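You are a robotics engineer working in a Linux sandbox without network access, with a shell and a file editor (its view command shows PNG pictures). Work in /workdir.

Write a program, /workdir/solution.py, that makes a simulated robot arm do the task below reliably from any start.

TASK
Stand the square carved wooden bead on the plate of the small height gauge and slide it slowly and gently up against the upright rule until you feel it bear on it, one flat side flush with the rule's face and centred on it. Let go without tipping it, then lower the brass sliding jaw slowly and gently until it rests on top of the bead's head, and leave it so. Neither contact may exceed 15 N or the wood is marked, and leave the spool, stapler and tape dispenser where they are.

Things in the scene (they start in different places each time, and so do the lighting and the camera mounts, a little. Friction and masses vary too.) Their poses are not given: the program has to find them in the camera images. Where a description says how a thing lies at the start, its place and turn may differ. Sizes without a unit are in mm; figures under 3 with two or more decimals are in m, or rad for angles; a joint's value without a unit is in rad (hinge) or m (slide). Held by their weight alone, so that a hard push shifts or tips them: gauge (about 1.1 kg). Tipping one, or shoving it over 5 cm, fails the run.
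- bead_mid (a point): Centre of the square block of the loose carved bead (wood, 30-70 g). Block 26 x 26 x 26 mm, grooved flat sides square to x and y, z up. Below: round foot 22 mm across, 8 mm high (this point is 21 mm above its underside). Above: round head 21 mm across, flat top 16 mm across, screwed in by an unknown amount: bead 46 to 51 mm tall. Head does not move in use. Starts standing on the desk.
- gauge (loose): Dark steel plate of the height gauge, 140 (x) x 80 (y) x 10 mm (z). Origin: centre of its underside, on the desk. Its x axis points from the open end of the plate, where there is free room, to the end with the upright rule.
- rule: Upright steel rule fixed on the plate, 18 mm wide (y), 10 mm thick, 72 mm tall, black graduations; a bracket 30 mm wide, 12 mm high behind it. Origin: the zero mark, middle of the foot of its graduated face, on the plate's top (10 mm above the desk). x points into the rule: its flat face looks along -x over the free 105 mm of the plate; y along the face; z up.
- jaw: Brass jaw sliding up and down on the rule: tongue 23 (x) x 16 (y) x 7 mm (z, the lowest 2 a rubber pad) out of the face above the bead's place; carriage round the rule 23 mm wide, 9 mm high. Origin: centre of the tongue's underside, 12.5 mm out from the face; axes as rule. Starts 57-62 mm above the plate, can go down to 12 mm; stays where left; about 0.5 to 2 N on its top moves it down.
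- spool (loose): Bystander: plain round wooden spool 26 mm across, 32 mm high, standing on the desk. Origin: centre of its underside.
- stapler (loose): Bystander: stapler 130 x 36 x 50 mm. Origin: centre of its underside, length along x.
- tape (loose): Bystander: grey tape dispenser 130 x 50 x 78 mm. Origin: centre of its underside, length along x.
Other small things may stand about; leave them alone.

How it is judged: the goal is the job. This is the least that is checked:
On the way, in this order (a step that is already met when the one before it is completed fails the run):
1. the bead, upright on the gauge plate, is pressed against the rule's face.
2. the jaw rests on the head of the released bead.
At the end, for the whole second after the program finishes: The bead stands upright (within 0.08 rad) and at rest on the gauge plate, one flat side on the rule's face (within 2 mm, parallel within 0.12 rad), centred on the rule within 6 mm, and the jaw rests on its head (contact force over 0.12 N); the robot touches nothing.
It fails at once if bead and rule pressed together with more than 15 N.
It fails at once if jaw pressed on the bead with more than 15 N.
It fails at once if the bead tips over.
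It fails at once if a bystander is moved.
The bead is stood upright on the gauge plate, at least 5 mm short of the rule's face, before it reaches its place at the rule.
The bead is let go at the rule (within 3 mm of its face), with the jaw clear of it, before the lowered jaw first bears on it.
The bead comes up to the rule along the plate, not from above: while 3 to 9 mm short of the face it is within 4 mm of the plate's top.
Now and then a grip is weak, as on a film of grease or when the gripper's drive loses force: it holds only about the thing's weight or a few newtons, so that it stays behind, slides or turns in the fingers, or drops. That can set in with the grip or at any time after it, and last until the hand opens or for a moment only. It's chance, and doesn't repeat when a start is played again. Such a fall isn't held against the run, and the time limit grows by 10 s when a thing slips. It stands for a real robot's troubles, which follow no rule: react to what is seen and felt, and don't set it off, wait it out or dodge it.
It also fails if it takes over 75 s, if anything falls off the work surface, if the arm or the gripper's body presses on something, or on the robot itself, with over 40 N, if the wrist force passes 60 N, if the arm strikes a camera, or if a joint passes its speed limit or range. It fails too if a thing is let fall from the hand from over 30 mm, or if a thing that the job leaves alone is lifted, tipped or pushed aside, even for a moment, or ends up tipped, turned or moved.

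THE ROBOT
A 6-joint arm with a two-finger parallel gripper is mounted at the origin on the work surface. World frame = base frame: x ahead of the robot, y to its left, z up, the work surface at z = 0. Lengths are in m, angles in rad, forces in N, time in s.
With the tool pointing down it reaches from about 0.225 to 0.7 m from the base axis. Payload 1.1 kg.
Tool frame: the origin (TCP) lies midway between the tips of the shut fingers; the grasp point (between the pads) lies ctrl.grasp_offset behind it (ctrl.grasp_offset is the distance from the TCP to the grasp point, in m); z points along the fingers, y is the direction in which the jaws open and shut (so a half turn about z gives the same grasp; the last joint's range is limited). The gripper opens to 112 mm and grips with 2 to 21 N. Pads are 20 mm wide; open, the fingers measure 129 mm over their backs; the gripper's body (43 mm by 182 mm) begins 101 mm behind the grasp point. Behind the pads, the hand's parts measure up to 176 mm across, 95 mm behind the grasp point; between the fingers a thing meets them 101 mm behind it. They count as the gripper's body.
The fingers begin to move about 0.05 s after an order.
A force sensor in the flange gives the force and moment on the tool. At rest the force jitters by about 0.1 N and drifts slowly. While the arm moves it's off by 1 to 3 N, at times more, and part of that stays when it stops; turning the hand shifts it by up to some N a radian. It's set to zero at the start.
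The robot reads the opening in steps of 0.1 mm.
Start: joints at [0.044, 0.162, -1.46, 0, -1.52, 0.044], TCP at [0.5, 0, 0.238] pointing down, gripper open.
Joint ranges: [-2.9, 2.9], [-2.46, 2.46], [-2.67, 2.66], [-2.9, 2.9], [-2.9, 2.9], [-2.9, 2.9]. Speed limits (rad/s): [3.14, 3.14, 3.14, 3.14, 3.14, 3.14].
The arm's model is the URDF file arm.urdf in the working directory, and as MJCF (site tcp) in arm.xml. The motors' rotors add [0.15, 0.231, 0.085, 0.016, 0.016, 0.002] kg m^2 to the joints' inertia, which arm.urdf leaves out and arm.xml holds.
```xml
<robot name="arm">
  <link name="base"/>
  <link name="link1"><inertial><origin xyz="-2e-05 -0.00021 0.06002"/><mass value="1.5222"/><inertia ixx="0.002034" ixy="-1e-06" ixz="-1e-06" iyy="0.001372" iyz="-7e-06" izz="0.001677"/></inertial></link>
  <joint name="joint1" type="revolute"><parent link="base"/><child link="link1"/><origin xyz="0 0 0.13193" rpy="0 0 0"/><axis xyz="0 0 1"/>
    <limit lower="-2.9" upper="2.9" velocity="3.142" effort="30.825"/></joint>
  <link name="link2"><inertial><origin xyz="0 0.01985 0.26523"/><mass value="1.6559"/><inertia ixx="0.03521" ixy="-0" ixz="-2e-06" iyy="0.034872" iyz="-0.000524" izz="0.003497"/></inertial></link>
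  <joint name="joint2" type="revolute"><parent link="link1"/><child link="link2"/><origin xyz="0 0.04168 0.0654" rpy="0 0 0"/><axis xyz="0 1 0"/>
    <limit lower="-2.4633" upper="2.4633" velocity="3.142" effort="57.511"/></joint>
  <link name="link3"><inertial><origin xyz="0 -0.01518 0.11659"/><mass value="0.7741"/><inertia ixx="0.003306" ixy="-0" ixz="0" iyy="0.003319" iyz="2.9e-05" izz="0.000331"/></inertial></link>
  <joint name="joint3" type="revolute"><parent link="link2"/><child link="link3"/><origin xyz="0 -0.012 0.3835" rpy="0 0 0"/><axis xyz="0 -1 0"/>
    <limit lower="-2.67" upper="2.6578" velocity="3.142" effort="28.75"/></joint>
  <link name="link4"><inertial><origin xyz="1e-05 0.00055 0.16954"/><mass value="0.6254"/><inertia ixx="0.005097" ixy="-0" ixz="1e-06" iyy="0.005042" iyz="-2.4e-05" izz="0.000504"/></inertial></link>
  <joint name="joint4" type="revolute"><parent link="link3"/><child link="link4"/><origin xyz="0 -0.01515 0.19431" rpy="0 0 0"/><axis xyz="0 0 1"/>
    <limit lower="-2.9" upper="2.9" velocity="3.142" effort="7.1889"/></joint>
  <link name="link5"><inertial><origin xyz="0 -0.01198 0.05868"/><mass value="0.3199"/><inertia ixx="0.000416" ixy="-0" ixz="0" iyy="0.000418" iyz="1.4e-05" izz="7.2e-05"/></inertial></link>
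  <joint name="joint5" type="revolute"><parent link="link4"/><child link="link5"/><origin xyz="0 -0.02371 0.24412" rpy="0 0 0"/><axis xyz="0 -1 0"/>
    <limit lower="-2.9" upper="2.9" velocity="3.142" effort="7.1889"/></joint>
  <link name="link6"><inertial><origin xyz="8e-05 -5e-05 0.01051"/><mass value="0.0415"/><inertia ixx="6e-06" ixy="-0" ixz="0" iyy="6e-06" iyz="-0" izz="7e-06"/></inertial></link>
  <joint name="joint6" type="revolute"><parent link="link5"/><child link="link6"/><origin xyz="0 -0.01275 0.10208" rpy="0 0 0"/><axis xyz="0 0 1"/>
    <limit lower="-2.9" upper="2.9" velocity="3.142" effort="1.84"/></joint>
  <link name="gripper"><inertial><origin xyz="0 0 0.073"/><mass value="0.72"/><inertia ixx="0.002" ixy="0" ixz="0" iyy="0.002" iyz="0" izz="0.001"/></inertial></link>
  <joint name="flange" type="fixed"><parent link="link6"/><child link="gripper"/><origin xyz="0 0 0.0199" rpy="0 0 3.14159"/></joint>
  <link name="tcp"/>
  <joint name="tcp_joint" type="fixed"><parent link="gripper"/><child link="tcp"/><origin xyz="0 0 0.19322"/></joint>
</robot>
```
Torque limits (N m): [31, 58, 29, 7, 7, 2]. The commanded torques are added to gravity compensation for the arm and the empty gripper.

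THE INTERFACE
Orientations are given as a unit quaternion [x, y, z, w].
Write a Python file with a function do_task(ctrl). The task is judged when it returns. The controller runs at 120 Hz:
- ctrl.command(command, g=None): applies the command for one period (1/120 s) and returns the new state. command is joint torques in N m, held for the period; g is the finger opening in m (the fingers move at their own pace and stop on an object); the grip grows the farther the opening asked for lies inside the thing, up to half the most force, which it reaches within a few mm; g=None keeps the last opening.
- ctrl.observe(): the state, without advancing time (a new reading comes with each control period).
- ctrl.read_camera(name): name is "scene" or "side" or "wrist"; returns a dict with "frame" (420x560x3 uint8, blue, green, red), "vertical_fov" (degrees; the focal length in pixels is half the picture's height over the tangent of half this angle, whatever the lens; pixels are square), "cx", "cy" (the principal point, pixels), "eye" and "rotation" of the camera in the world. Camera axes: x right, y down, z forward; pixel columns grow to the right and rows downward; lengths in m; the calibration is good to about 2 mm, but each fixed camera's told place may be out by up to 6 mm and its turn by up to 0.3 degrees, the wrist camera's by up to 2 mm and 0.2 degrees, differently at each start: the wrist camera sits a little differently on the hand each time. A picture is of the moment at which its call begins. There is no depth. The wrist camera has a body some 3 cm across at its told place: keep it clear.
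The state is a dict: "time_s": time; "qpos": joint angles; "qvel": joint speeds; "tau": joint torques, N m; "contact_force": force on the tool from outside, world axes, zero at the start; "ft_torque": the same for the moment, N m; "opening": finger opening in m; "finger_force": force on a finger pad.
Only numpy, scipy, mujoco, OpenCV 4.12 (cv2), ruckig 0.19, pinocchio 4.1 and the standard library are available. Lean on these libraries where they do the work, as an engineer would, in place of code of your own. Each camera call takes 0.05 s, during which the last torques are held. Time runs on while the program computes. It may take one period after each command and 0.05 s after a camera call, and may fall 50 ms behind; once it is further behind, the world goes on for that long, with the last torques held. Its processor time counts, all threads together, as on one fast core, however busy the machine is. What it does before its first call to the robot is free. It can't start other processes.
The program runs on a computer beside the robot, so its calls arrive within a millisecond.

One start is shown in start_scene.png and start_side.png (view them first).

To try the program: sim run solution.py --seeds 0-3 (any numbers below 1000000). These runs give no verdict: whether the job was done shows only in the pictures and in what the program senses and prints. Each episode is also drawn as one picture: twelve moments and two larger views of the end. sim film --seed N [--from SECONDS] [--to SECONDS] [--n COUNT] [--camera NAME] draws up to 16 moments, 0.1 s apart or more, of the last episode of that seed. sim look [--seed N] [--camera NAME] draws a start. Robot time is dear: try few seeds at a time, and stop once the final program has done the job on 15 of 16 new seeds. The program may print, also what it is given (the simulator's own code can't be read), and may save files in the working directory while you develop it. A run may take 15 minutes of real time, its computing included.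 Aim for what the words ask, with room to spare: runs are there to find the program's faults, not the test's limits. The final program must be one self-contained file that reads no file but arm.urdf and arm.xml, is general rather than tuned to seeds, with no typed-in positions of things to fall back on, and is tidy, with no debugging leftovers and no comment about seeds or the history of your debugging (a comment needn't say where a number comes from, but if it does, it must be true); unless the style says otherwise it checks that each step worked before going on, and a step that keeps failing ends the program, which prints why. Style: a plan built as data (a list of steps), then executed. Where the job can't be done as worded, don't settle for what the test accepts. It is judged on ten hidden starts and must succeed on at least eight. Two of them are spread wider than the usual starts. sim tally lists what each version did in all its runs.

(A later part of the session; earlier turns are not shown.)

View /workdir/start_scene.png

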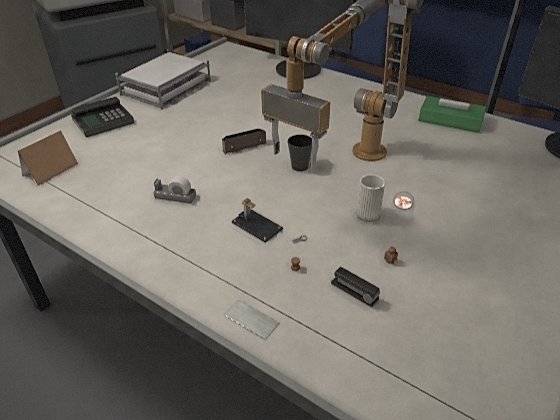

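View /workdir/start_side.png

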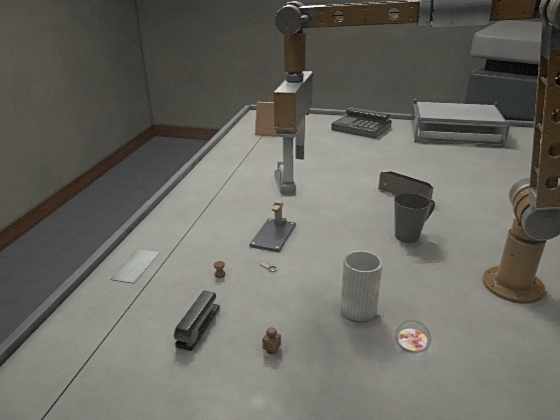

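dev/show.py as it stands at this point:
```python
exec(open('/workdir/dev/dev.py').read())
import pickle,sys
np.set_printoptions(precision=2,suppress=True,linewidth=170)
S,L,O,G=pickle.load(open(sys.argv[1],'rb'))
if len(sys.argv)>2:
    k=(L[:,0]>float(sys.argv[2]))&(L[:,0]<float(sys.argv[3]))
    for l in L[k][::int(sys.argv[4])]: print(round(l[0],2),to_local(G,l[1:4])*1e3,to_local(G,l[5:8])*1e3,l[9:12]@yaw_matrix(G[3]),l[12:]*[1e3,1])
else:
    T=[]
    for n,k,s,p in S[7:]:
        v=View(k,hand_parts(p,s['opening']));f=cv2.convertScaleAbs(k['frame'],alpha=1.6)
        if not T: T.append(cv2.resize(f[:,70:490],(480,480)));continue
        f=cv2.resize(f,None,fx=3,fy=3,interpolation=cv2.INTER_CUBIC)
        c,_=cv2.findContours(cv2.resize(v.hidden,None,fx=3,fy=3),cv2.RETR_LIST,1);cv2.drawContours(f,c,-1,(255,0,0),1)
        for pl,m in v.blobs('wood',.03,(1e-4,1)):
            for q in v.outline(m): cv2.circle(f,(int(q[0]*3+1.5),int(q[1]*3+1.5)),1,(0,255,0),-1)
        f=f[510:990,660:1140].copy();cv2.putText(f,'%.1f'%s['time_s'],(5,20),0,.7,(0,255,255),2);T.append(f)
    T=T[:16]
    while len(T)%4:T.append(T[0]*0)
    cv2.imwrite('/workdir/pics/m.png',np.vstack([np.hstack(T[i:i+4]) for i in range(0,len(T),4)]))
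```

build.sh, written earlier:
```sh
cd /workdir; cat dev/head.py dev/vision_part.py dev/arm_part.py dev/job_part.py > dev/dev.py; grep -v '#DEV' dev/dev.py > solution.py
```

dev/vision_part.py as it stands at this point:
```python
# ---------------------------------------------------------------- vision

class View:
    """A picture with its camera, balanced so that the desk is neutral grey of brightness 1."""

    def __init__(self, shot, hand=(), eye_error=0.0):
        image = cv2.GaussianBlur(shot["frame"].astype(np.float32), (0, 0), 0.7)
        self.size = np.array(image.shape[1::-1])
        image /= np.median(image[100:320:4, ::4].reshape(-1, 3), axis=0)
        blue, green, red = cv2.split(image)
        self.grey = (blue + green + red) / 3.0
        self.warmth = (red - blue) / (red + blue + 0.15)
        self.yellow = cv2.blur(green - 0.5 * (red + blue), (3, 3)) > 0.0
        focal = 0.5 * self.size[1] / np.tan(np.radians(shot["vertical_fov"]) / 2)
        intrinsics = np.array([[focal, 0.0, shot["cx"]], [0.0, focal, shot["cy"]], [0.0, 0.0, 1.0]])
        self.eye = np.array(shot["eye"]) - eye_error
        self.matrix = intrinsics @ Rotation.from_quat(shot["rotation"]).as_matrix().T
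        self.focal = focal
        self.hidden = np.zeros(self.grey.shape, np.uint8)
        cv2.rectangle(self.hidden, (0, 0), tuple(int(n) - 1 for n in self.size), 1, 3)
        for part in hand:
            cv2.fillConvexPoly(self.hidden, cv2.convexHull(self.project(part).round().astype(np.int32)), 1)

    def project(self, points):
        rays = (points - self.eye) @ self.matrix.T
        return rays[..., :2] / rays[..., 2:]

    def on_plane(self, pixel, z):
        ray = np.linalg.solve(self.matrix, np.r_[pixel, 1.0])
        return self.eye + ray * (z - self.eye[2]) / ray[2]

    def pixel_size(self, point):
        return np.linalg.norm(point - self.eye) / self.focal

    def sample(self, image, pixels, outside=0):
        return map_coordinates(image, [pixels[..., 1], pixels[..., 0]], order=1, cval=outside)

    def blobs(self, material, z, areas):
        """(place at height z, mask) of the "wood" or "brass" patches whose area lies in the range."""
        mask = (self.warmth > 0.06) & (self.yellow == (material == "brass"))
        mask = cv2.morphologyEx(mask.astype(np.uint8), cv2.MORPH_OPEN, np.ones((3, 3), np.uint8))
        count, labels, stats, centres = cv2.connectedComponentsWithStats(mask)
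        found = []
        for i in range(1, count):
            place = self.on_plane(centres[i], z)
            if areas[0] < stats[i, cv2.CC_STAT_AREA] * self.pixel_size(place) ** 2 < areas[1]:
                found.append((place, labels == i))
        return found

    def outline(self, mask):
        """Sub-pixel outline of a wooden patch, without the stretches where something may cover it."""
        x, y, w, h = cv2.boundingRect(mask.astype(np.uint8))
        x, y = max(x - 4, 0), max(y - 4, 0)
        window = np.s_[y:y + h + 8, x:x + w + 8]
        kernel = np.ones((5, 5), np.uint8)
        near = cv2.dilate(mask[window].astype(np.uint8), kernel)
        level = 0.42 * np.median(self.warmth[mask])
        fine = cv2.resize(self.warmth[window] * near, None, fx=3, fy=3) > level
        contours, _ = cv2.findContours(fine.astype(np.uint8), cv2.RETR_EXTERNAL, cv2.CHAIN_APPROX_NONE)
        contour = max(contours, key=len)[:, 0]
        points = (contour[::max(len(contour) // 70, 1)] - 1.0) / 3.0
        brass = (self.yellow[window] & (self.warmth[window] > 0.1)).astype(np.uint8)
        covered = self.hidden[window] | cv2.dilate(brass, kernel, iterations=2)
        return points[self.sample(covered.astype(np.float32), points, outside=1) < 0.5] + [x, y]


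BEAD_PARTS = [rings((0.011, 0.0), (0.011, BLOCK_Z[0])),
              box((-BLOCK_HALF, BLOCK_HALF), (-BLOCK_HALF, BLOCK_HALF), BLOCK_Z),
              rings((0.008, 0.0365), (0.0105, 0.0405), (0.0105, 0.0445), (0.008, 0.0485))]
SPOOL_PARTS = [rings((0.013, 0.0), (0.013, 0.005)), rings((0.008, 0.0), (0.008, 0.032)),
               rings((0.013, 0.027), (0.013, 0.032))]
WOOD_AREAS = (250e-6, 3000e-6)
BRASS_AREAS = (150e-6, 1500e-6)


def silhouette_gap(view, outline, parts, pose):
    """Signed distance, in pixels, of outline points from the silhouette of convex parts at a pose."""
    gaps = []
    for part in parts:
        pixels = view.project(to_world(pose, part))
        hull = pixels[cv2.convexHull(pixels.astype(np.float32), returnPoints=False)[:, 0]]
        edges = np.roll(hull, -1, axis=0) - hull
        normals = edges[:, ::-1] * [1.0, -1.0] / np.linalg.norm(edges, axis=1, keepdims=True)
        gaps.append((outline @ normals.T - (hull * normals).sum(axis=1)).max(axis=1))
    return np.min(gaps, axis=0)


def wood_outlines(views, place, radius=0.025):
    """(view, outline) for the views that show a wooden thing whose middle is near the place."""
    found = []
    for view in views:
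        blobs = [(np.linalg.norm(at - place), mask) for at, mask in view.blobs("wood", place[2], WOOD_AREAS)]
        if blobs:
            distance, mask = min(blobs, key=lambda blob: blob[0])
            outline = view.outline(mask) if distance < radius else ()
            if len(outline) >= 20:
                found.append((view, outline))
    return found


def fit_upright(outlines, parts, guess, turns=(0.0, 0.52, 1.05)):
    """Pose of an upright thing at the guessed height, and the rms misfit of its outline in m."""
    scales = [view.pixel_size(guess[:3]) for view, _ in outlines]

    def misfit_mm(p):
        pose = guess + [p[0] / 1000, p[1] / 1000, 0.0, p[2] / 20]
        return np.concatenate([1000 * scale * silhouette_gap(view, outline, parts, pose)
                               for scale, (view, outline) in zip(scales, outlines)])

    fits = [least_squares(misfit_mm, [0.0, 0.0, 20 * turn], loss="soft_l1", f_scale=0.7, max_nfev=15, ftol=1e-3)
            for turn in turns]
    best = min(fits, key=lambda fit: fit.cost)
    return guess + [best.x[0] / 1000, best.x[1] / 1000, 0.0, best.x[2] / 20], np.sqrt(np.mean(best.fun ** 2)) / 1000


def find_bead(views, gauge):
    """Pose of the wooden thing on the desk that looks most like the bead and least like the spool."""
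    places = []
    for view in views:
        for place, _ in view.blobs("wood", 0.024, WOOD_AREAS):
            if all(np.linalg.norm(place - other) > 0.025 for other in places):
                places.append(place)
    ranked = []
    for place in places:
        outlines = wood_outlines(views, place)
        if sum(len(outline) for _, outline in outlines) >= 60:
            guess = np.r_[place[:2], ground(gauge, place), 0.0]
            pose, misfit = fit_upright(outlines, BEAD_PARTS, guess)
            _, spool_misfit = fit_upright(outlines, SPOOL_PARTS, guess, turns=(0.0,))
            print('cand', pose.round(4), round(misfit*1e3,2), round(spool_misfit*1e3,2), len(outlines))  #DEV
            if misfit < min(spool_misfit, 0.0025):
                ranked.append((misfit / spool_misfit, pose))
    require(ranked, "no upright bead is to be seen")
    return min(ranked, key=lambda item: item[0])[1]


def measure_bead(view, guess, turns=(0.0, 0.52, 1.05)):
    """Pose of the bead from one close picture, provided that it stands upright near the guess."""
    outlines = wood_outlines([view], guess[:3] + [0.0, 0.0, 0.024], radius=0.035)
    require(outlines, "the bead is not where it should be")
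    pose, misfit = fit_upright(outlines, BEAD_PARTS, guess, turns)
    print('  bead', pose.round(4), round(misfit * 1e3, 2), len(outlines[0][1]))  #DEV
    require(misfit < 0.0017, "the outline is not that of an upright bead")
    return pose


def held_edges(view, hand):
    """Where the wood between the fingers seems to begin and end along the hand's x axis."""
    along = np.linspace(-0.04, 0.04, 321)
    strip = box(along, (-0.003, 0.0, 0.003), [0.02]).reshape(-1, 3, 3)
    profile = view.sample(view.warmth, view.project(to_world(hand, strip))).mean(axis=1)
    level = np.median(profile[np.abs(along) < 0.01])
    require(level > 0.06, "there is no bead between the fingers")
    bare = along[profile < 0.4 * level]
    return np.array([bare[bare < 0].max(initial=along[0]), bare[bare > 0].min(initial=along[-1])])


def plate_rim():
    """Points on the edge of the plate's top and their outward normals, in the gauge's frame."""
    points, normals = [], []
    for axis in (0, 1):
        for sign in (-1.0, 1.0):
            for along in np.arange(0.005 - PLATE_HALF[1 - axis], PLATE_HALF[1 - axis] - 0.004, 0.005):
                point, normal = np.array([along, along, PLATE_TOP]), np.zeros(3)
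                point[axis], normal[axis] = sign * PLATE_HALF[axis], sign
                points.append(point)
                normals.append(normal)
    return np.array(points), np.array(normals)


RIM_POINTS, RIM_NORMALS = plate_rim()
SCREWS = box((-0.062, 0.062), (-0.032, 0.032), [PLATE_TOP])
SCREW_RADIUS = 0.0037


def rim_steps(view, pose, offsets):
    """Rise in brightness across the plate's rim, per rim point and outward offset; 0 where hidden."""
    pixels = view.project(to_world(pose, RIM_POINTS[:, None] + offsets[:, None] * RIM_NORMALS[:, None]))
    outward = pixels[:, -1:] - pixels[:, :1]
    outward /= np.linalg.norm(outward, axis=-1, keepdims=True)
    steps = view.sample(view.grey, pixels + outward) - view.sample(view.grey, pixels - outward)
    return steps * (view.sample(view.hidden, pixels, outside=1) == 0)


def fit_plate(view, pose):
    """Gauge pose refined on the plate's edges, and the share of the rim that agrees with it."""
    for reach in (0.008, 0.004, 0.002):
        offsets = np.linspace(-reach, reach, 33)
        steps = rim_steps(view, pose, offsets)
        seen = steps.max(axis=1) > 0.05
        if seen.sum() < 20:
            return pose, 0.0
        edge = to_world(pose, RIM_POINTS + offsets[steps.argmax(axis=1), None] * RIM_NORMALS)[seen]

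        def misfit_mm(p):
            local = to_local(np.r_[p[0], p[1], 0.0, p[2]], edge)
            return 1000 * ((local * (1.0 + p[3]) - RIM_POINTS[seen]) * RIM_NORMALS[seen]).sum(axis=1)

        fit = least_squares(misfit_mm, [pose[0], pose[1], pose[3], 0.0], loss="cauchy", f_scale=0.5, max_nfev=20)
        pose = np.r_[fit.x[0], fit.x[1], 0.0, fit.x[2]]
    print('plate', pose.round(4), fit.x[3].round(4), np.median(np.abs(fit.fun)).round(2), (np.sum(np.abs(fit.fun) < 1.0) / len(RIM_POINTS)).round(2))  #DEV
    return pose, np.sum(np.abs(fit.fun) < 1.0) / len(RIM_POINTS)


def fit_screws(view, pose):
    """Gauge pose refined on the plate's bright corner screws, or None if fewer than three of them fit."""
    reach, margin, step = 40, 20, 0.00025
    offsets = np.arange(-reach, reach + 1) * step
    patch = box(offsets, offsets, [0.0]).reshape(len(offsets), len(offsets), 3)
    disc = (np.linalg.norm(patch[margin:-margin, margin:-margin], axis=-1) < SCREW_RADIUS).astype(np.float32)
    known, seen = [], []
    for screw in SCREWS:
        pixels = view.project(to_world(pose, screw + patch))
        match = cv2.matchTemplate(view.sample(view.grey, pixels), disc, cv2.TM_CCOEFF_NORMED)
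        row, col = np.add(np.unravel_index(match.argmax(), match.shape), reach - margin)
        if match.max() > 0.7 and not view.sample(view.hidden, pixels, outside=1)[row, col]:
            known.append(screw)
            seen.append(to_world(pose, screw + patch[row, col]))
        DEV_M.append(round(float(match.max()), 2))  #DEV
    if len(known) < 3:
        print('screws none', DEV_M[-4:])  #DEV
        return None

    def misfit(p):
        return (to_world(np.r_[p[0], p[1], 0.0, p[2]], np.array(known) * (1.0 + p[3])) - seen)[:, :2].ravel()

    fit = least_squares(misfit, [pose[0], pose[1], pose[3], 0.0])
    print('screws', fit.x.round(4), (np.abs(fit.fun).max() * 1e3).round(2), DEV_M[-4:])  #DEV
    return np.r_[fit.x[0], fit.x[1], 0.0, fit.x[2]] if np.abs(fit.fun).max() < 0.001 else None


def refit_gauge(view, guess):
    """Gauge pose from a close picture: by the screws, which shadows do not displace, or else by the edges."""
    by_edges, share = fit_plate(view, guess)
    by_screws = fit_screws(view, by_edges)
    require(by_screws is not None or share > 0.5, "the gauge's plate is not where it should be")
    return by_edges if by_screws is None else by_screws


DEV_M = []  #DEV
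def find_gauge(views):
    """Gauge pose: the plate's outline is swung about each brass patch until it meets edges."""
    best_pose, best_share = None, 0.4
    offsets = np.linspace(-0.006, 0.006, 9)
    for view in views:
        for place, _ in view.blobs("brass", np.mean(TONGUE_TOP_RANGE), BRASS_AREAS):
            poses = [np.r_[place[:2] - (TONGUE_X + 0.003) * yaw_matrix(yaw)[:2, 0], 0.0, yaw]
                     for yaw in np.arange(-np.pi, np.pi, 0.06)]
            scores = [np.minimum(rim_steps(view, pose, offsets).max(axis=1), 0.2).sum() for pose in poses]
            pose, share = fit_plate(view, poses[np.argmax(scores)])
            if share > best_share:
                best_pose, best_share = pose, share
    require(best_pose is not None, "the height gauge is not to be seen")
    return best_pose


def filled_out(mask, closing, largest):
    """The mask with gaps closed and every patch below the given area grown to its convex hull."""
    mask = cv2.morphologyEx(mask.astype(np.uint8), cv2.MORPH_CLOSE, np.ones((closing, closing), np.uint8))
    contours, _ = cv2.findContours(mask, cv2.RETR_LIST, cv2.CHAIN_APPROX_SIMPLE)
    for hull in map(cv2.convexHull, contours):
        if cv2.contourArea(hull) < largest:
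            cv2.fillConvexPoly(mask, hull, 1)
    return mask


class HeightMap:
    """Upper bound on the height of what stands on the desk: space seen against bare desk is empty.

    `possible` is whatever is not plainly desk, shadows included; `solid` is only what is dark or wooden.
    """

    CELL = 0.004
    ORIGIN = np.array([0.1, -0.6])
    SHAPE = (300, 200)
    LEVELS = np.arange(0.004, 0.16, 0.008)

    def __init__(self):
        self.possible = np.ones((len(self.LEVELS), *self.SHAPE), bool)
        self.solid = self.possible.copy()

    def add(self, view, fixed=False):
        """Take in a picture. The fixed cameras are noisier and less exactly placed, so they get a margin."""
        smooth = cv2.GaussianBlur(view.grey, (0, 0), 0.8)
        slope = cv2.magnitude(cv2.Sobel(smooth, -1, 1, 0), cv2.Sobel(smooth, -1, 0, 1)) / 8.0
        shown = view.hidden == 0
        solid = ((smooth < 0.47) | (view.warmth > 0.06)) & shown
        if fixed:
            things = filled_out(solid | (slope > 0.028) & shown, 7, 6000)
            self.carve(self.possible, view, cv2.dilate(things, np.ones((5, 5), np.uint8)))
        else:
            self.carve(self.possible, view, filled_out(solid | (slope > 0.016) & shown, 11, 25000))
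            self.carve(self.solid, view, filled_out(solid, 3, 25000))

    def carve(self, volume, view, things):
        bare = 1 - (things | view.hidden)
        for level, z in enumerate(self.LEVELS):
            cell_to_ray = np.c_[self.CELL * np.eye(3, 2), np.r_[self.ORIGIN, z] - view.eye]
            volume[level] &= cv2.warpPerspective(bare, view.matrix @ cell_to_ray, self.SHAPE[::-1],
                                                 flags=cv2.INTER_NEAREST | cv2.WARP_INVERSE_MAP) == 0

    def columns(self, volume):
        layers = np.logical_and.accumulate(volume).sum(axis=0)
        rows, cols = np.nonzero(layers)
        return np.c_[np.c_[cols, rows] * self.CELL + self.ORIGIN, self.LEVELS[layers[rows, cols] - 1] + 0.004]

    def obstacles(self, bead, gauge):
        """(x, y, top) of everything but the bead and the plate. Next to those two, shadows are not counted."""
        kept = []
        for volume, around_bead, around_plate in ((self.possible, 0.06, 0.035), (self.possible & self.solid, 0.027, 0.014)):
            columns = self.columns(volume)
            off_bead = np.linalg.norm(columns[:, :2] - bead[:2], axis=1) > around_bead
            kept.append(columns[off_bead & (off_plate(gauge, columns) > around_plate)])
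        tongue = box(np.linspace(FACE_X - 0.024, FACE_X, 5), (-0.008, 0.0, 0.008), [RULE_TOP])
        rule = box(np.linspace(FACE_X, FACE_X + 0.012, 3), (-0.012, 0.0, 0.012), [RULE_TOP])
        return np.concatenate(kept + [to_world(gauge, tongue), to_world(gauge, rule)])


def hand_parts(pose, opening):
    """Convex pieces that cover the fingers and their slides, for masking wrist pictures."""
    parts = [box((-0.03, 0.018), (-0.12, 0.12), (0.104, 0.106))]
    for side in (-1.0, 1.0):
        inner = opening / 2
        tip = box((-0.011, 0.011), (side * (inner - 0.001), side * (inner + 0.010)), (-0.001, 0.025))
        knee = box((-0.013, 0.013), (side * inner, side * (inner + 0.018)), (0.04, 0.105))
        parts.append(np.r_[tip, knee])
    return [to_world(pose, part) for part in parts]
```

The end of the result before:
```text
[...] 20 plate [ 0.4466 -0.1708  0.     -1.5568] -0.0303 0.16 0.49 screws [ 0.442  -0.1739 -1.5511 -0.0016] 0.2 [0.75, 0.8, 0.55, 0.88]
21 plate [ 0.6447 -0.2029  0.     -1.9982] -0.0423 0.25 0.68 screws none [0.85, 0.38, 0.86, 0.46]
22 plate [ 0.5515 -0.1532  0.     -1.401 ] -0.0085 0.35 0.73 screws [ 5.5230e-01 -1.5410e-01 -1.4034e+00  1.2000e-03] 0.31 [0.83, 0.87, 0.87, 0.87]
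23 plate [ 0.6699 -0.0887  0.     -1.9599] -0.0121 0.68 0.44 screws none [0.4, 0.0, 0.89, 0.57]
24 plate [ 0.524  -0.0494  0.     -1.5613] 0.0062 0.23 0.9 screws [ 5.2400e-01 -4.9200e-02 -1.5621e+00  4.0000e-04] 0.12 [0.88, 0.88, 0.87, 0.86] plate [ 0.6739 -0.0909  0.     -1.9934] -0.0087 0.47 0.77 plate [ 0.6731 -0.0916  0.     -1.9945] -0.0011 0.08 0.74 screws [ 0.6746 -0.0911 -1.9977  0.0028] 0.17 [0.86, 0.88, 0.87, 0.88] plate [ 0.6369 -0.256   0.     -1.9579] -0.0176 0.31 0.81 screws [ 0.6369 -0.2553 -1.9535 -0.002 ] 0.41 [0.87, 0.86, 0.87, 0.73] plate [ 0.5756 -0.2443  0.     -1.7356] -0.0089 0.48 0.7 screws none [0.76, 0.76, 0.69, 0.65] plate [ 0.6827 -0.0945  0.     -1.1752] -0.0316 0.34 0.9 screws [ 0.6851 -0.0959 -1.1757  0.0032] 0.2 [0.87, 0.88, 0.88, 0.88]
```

```bash
cd /workdir; sed -i 's/reach, margin, step = 40, 20, 0.00025/reach, margin, step = 48, 28, 0.00025/' dev/vision_part.py; sed -i "s/print('  routes'.*/print('  route', round(needed, 3), np.array(route)[1:-1, [0, 1, 3]].round(2).tolist())  #DEV/" dev/job_part.py; sh dev/build.sh; sim run dev/dev.py --seeds 16,23,10,12 | grep -v '^    plate'
```

```text
seed 16: ran (36.58 s, 0.4 s of it while the program computed)
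  peaks (forces smoothed over 0.04 s; joint_speed as a share of its limit): {'wrist_N': 3.89, 'joint_speed': 0.79}
  printed:
      0.0 s  survey
    cand [0.6806 0.0906 0.     1.4674] 3.21 1.6 2
    cand [0.594  0.0926 0.     0.1652] 1.1 3.59 4
    cand [0.2275 0.2316 0.     1.4654] 8.36 8.25 2
      4.6 s  measure gauge
    screws [ 0.5747 -0.2499 -1.74    0.0064] 0.12 [0.87, 0.87, 0.9, 0.89]
    screws [ 0.5756 -0.2518 -1.7393  0.006 ] 0.08 [0.86, 0.89, 0.9, 0.88]
      mount [-0.0014  0.0003]
      7.4 s  approach bead
      grasps [[-1.4, 31.9], [0.2, 55.2], [1.7, 31.9]]
      bead [0.5957 0.0924 0.     0.1471] 0.32 80
      grasps [[-1.4, 30.4], [0.1, 54.2], [1.7, 30.4]]
      9.4 s  aim at bead
      bead [0.595  0.0921 0.     0.1553] 0.44 83
      grasps [[-1.4, 31.1], [0.2, 54.7], [1.7, 31.1]]
     10.4 s  grip bead
      grip 0.025993 10.499878227710724 -0.0003431205931288669 [-0.019   0.0205]
     13.1 s  carry bead
      route 0.0 [[0.59, 0.09, -0.04], [0.58, -0.21, -0.04]]
      held 13.9 [ 0.  -0.3]
      held 17.1 [0.3 0. ]
      held 19.4 [-0.8  0.5]
     19.4 s  stand bead
      touch True [ 0.5782 -0.2408  0.0197  1.4044] [0.1 0.7 1.8]
     21.7 s  slide to rule
      bearing on the rule with 1.8 N
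      rule -0.0012 [0.1 2.8 0.7] 0.55 3.45180707286008e-05
     26.1 s  let go
     28.1 s  check seat
    screws [ 0.5758 -0.2522 -1.738   0.0088] 0.13 [0.88, 0.9, 0.28, 0.89]
      bead [ 0.5727 -0.2733  0.01   -1.7551] 0.42 46
      gap 0.7 mm, off centre 0.5 mm, turned -0.017 rad
     28.3 s  lower jaw
      touch True [ 0.573  -0.27    0.0646  1.403 ] [ 0.2 -0.3  4.8]
     34.4 s  stand clear
     35.0 s  check result
    screws [ 0.5758 -0.2523 -1.7379  0.008 ] 0.01 [0.89, 0.89, 0.26, 0.9]
      bead [ 0.5726 -0.2733  0.01   -1.7508] 0.52 43
      gap 0.8 mm, off centre 0.4 mm, turned -0.013 rad
    done: the jaw rests on the bead
    dev/r_54199.pkl
seed 23: ran (49.08 s, 0.19 s of it while the program computed)
  peaks (forces smoothed over 0.04 s; joint_speed as a share of its limit): {'wrist_N': 4.7, 'joint_speed': 0.57}
  printed:
      0.0 s  survey
    cand [0.7086 0.042  0.     1.3025] 3.74 1.6 2
    cand [0.5634 0.3016 0.     0.5025] 1.23 2.26 2
    cand [ 0.2288  0.231   0.     -0.1555] 8.33 7.77 2
      4.6 s  measure gauge
    screws [ 0.6744 -0.0907 -1.9956  0.0064] 0.19 [0.88, 0.9, 0.88, 0.9]
    screws [ 0.6754 -0.0919 -1.9957  0.0048] 0.12 [0.88, 0.9, 0.86, 0.89]
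      mount [-0.001  -0.0003]
      7.2 s  approach bead
      grasps [[-1.1, 18.5], [0.5, 18.0], [2.1, 18.5]]
      bead [0.5648 0.3013 0.     0.4861] 0.31 81
      grasps [[-1.1, 16.9], [0.5, 16.8], [2.1, 16.9]]
      9.2 s  aim at bead
      bead [0.564  0.3009 0.     0.4994] 1.05 79
      grasps [[-1.1, 17.8], [0.5, 17.1], [2.1, 17.8]]
     10.3 s  grip bead
      grip 0.025993 9.164276272058487 -0.00038426854874691656 [-0.019    0.01725]
     12.9 s  carry bead
      route 0.066 [[0.56, 0.3, 0.36], [0.54, 0.09, 0.36], [0.69, -0.05, 0.36]]
      held 14.5 [0.3 2.7]
      failed: the bead has slipped in the fingers
     20.3 s  aim at bead
      bead [0.5641 0.3008 0.     0.5121] 1.03 80
      grasps [[-1.1, 17.9], [0.5, 16.9], [2.1, 17.9]]
     20.7 s  grip bead
      grip 0.025993 10.473126322031021 -0.00024311017892641475 [-0.01875  0.02   ]
     23.3 s  carry bead
      route 0.066 [[0.56, 0.3, 0.36], [0.54, 0.09, 0.36], [0.69, -0.05, 0.36]]
      held 24.9 [0. 0.]
      held 29.0 [-0.3  0.3]
      held 32.0 [0.  1.3]
     32.0 s  stand bead
      touch True [ 0.6793 -0.0848  0.0197  1.145 ] [ 0.  -0.8  2. ]
     34.4 s  slide to rule
      bearing on the rule with 1.7 N
      rule -0.0019 [1.4 2.1 1. ] 0.24 -3.901507021500383e-05
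     38.9 s  let go
     40.9 s  check seat
    screws [ 0.6749 -0.0925 -2.      0.0092] 0.09 [0.89, 0.92, 0.51, 0.9]
      bead [ 0.6664 -0.1143  0.01   -1.9911] 0.35 45
      gap -1.3 mm, off centre 1.3 mm, turned 0.009 rad
     41.1 s  lower jaw
      touch True [ 0.6676 -0.109   0.0663  1.1411] [-0.3  0.1  4.7]
     46.9 s  stand clear
     47.5 s  check result
    screws [ 0.6749 -0.0924 -1.999   0.0084] 0.05 [0.9, 0.91, 0.6, 0.89]
      bead [ 0.6663 -0.1136  0.01   -2.0436] 0.53 37
      gap -0.9 mm, off centre 1.0 mm, turned -0.045 rad
    done: the jaw rests on the bead
    dev/r_8518.pkl
seed 10: ran (37.18 s, 0.33 s of it while the program computed)
  peaks (forces smoothed over 0.04 s; joint_speed as a share of its limit): {'wrist_N': 4.33, 'joint_speed': 0.91}
  printed:
      0.0 s  survey
    cand [ 0.709   0.1266  0.     -0.2069] 3.57 1.15 2
    cand [ 0.4631  0.1582  0.     -0.3556] 1.3 3.62 4
    cand [0.229  0.2329 0.     1.4015] 7.62 7.71 2
      4.6 s  measure gauge
    screws [ 6.3770e-01 -2.5560e-01 -1.9573e+00  1.6000e-03] 0.29 [0.88, 0.88, 0.89, 0.88]
    screws [ 6.3590e-01 -2.5840e-01 -1.9563e+00  1.6000e-03] 0.35 [0.88, 0.89, 0.88, 0.87]
      mount [-0.0013  0.0019]
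      7.4 s  approach bead
      grasps [[-1.9, 2.5], [-0.4, 21.1], [1.2, 2.5]]
      bead [ 0.4646  0.1555  0.     -0.3887] 0.26 80
      grasps [[-2.0, 4.3], [-0.4, 21.1], [1.2, 4.3]]
      9.6 s  aim at bead
      bead [ 0.4646  0.1555  0.     -0.3737] 0.52 82
      grasps [[-1.9, 3.8], [-0.4, 21.6], [1.2, 3.8]]
     10.7 s  grip bead
      grip 0.026132 10.40118545293808 -0.00027828911940525297 [-0.02     0.02025]
     13.3 s  carry bead
      route 0.0 [[0.46, 0.16, 0.47], [0.51, -0.06, 0.47], [0.66, -0.22, 0.47]]
      held 14.2 [0. 0.]
      held 18.7 [ 0.  -0.3]
      held 20.5 [0.3 0. ]
     20.5 s  stand bead
      touch True [ 0.6421 -0.2495  0.0197  1.1845] [-0.5  0.6  1.6]
     22.9 s  slide to rule
      bearing on the rule with 2.4 N
      rule 0.0003 [1.1 3.1 0.7] 1.04 -2.6527633020412278e-05
     27.1 s  let go
     29.1 s  check seat
    screws [ 6.384e-01 -2.579e-01 -1.957e+00  8.000e-04] 0.14 [0.91, 0.89, 0.35, 0.88]
      bead [ 0.6308 -0.279   0.01   -1.9802] 0.28 47
      gap -0.5 mm, off centre 0.9 mm, turned -0.023 rad
     29.3 s  lower jaw
      touch True [ 0.6317 -0.2746  0.0673  1.184 ] [-0.8 -0.3  4.7]
     35.0 s  stand clear
     35.6 s  check result
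    screws [ 6.3840e-01 -2.5800e-01 -1.9546e+00  1.6000e-03] 0.05 [0.89, 0.9, 0.26, 0.89]
      bead [ 0.6306 -0.2791  0.01   -1.991 ] 0.33 43
      gap -0.4 mm, off centre 0.7 mm, turned -0.036 rad
    done: the jaw rests on the bead
    dev/r_65731.pkl
seed 12: ran (34.12 s, 0.33 s of it while the program computed)
  peaks (forces smoothed over 0.04 s; joint_speed as a share of its limit): {'wrist_N': 5.29, 'joint_speed': 0.75}
  printed:
      0.0 s  survey
    cand [ 0.6663  0.1445  0.     -0.0374] 3.21 1.44 2
    cand [0.5852 0.1242 0.     0.4191] 1.62 4.23 4
    cand [ 0.2285  0.2331  0.     -0.1504] 7.41 7.32 2
    cand [ 0.2363 -0.4275  0.      0.1854] 9.59 10.87 1
      4.6 s  measure gauge
    screws [ 0.596  -0.0475 -1.9245  0.008 ] 0.01 [0.87, 0.87, 0.89, 0.9]
    screws [ 0.595  -0.0475 -1.9237  0.008 ] 0.11 [0.87, 0.88, 0.88, 0.89]
      mount [0.0003 0.0006]
      7.4 s  approach bead
      grasps [[-1.2, 24.2], [0.4, 48.7], [2.0, 24.2]]
      bead [0.5849 0.1226 0.     0.4408] 0.41 79
      grasps [[-1.1, 24.8], [0.4, 50.3], [2.0, 24.8]]
      9.0 s  aim at bead
      bead [0.5843 0.1219 0.     0.4695] 0.6 81
      grasps [[-1.1, 25.5], [0.5, 50.3], [2.0, 25.5]]
     10.1 s  grip bead
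      grip 0.025993 10.498144179582596 -0.00017582438303675654 [-0.02    0.0205]
     12.8 s  carry bead
      route 0.0 [[0.58, 0.12, 0.21], [0.61, -0.01, 0.21]]
      held 13.6 [ 0.  -0.3]
      held 15.3 [ 0.3 -0.5]
      held 17.4 [0.3 0.5]
     17.4 s  stand bead
      touch True [ 0.5988 -0.0386  0.0197  1.2201] [0.1 0.1 1.7]
     19.8 s  slide to rule
      bearing on the rule with 2.1 N
      rule -0.0005 [1.1 2.9 0.7] 0.87 4.4674786321141635e-06
     24.1 s  let go
     26.2 s  check seat
    screws [ 0.5953 -0.0492 -1.9217  0.0096] 0.05 [0.88, 0.89, 0.57, 0.91]
      bead [ 0.5881 -0.07    0.01   -1.9035] 0.48 46
      gap -0.0 mm, off centre 0.4 mm, turned 0.018 rad
     26.3 s  lower jaw
      touch True [ 0.5892 -0.066   0.0678  1.2201] [-0.7 -0.   4.9]
     31.9 s  stand clear
     32.5 s  check result
    screws [ 0.5953 -0.0492 -1.9216  0.0068] 0.07 [0.87, 0.87, 0.59, 0.9]
      bead [ 0.5878 -0.0698  0.01   -1.8995] 0.41 43
      gap 0.1 mm, off centre 0.0 mm, turned 0.022 rad
    done: the jaw rests on the bead
    dev/r_32383.pkl
seed 10 drawn, picture: /workdir/pics/film_17_10.png
seed 12 drawn, picture: /workdir/pics/film_17_12.png
seed 16 drawn, picture: /workdir/pics/film_17_16.png
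seed 23 drawn, picture: /workdir/pics/film_17_23.png
4 run
```

```bash
cd /workdir; python dev/show.py dev/r_8518.pkl; python dev/show.py dev/r_8518.pkl 12.2 14.6 10; cat > dev/map.py <<'E'
import pickle,sys,cv2,numpy as np
T=[]
for f in sys.argv[1:]:
    S,L,O,G=pickle.load(open(f,'rb'));im=np.zeros((600,900,3),np.uint8)
    P=lambda x,y:(int(450-y*1000),int((.85-x)*1000))
    for x,y,z in O[np.argsort(O[:,2])]: cv2.circle(im,P(x,y),2,[int(c) for c in cv2.applyColorMap(np.uint8([[30+z*1300]]),2)[0,0]],-1)
    for l in L[::3]:
        if l[3]<.09: cv2.circle(im,P(l[1],l[2]),1,(255,255,255),-1)
    T.append(im)
T+=[T[0]*0]*(len(T)%2)
cv2.imwrite('pics/m2.png',np.vstack([np.hstack(T[i:i+2]) for i in range(0,len(T),2)]))
E
python dev/map.py dev/r_8518.pkl dev/r_65731.pkl dev/r_21321.pkl dev/r_32383.pkl
```

View /workdir/pics/m.png

View /workdir/pics/m2.png

```text
12.21 [-312.27 -264.09    9.74] [-311.72 -264.2     9.5 ] [-1.54 -2.44  0.3 ] [45.45  0.  ]
12.29 [-312.28 -263.99    9.69] [-311.72 -264.2     9.5 ] [-1.85 -2.37 -0.14] [42.26  0.  ]
12.38 [-312.22 -264.01    9.69] [-311.72 -264.2     9.5 ] [-1.83 -2.65 -0.04] [38.22  0.  ]
12.46 [-312.14 -264.01    9.76] [-311.72 -264.2     9.5 ] [-1.67 -2.26 -0.06] [34.19  0.  ]
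12.54 [-312.14 -264.04    9.77] [-311.72 -264.2     9.5 ] [-2.18 -1.96 -0.13] [30.02  0.  ]
12.62 [-312.11 -264.08    9.74] [-311.72 -264.2     9.5 ] [-2.05 -1.91 -0.51] [26.13 10.  ]
12.71 [-312.16 -264.09    9.77] [-311.72 -264.2     9.5 ] [-2.1  -2.12 -0.2 ] [26.13 10.41]
12.79 [-312.11 -264.1     9.72] [-311.72 -264.2     9.5 ] [-2.23 -1.95 -0.49] [26.13 10.41]
12.88 [-312.04 -264.04    9.71] [-311.72 -264.2     9.5 ] [-1.96 -1.95 -0.49] [25.99  8.67]
13.01 [-312.1  -264.07    9.73] [-311.72 -264.2     9.5 ] [-2.21 -2.02 -0.51] [25.99  8.58]
13.09 [-312.1  -264.11    9.7 ] [-311.72 -264.2     9.82] [-1.94 -2.27 -0.67] [25.99  8.58]
13.18 [-311.98 -264.16   10.15] [-311.72 -264.2    11.41] [-1.97 -2.37 -1.23] [25.99  8.58]
13.26 [-311.51 -264.51   13.72] [-311.72 -264.2    14.66] [-1.27 -2.07 -1.54] [25.99  8.58]
13.34 [-311.24 -264.71   19.39] [-311.72 -264.2    19.26] [-1.47 -2.06  0.51] [25.99  8.58]
13.42 [-311.19 -264.74   24.15] [-311.72 -264.2    24.25] [-1.4  -2.32 -1.42] [25.99  8.58]
13.51 [-311.02 -264.84   28.79] [-311.72 -264.2    29.25] [-1.39 -2.63 -1.55] [25.99  8.58]
13.59 [-311.14 -264.75   34.22] [-311.72 -264.2    34.25] [-1.49 -1.74 -1.9 ] [25.99  8.58]
13.68 [-311.38 -264.58   39.39] [-311.72 -264.2    39.25] [-1.5  -2.01 -1.9 ] [25.99  8.58]
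13.76 [-311.36 -264.62   44.15] [-311.72 -264.2    44.25] [-1.63 -1.85 -1.66] [25.99  8.58]
13.84 [-311.26 -264.69   49.18] [-311.72 -264.2    49.25] [-1.96 -1.82 -1.75] [25.99  8.58]
13.92 [-311.31 -264.65   54.32] [-311.72 -264.2    54.25] [-1.28 -2.4  -1.68] [25.99  8.58]
14.01 [-311.28 -264.68   59.29] [-311.72 -264.2    59.25] [-1.61 -1.91 -0.62] [25.99  8.58]
14.09 [-311.22 -264.71   64.16] [-311.72 -264.2    64.16] [-1.6  -2.98 -1.74] [25.99  8.58]
14.18 [-311.28 -264.68   68.28] [-311.72 -264.2    68.17] [-2.72 -2.77 -1.16] [25.99  8.58]
14.26 [-311.42 -264.58   70.73] [-311.72 -264.2    70.59] [-1.66 -2.46 -1.75] [25.99  8.58]
14.34 [-311.44 -264.51   71.33] [-311.72 -264.2    71.44] [-1.91 -2.64 -1.42] [25.99  8.58]
14.42 [-311.41 -264.59   71.27] [-311.72 -264.2    71.5 ] [-1.69 -2.49 -1.4 ] [25.99  8.58]
14.51 [-311.41 -264.52   71.26] [-311.72 -264.2    71.5 ] [-1.76 -2.57 -1.46] [25.99  8.58]
```

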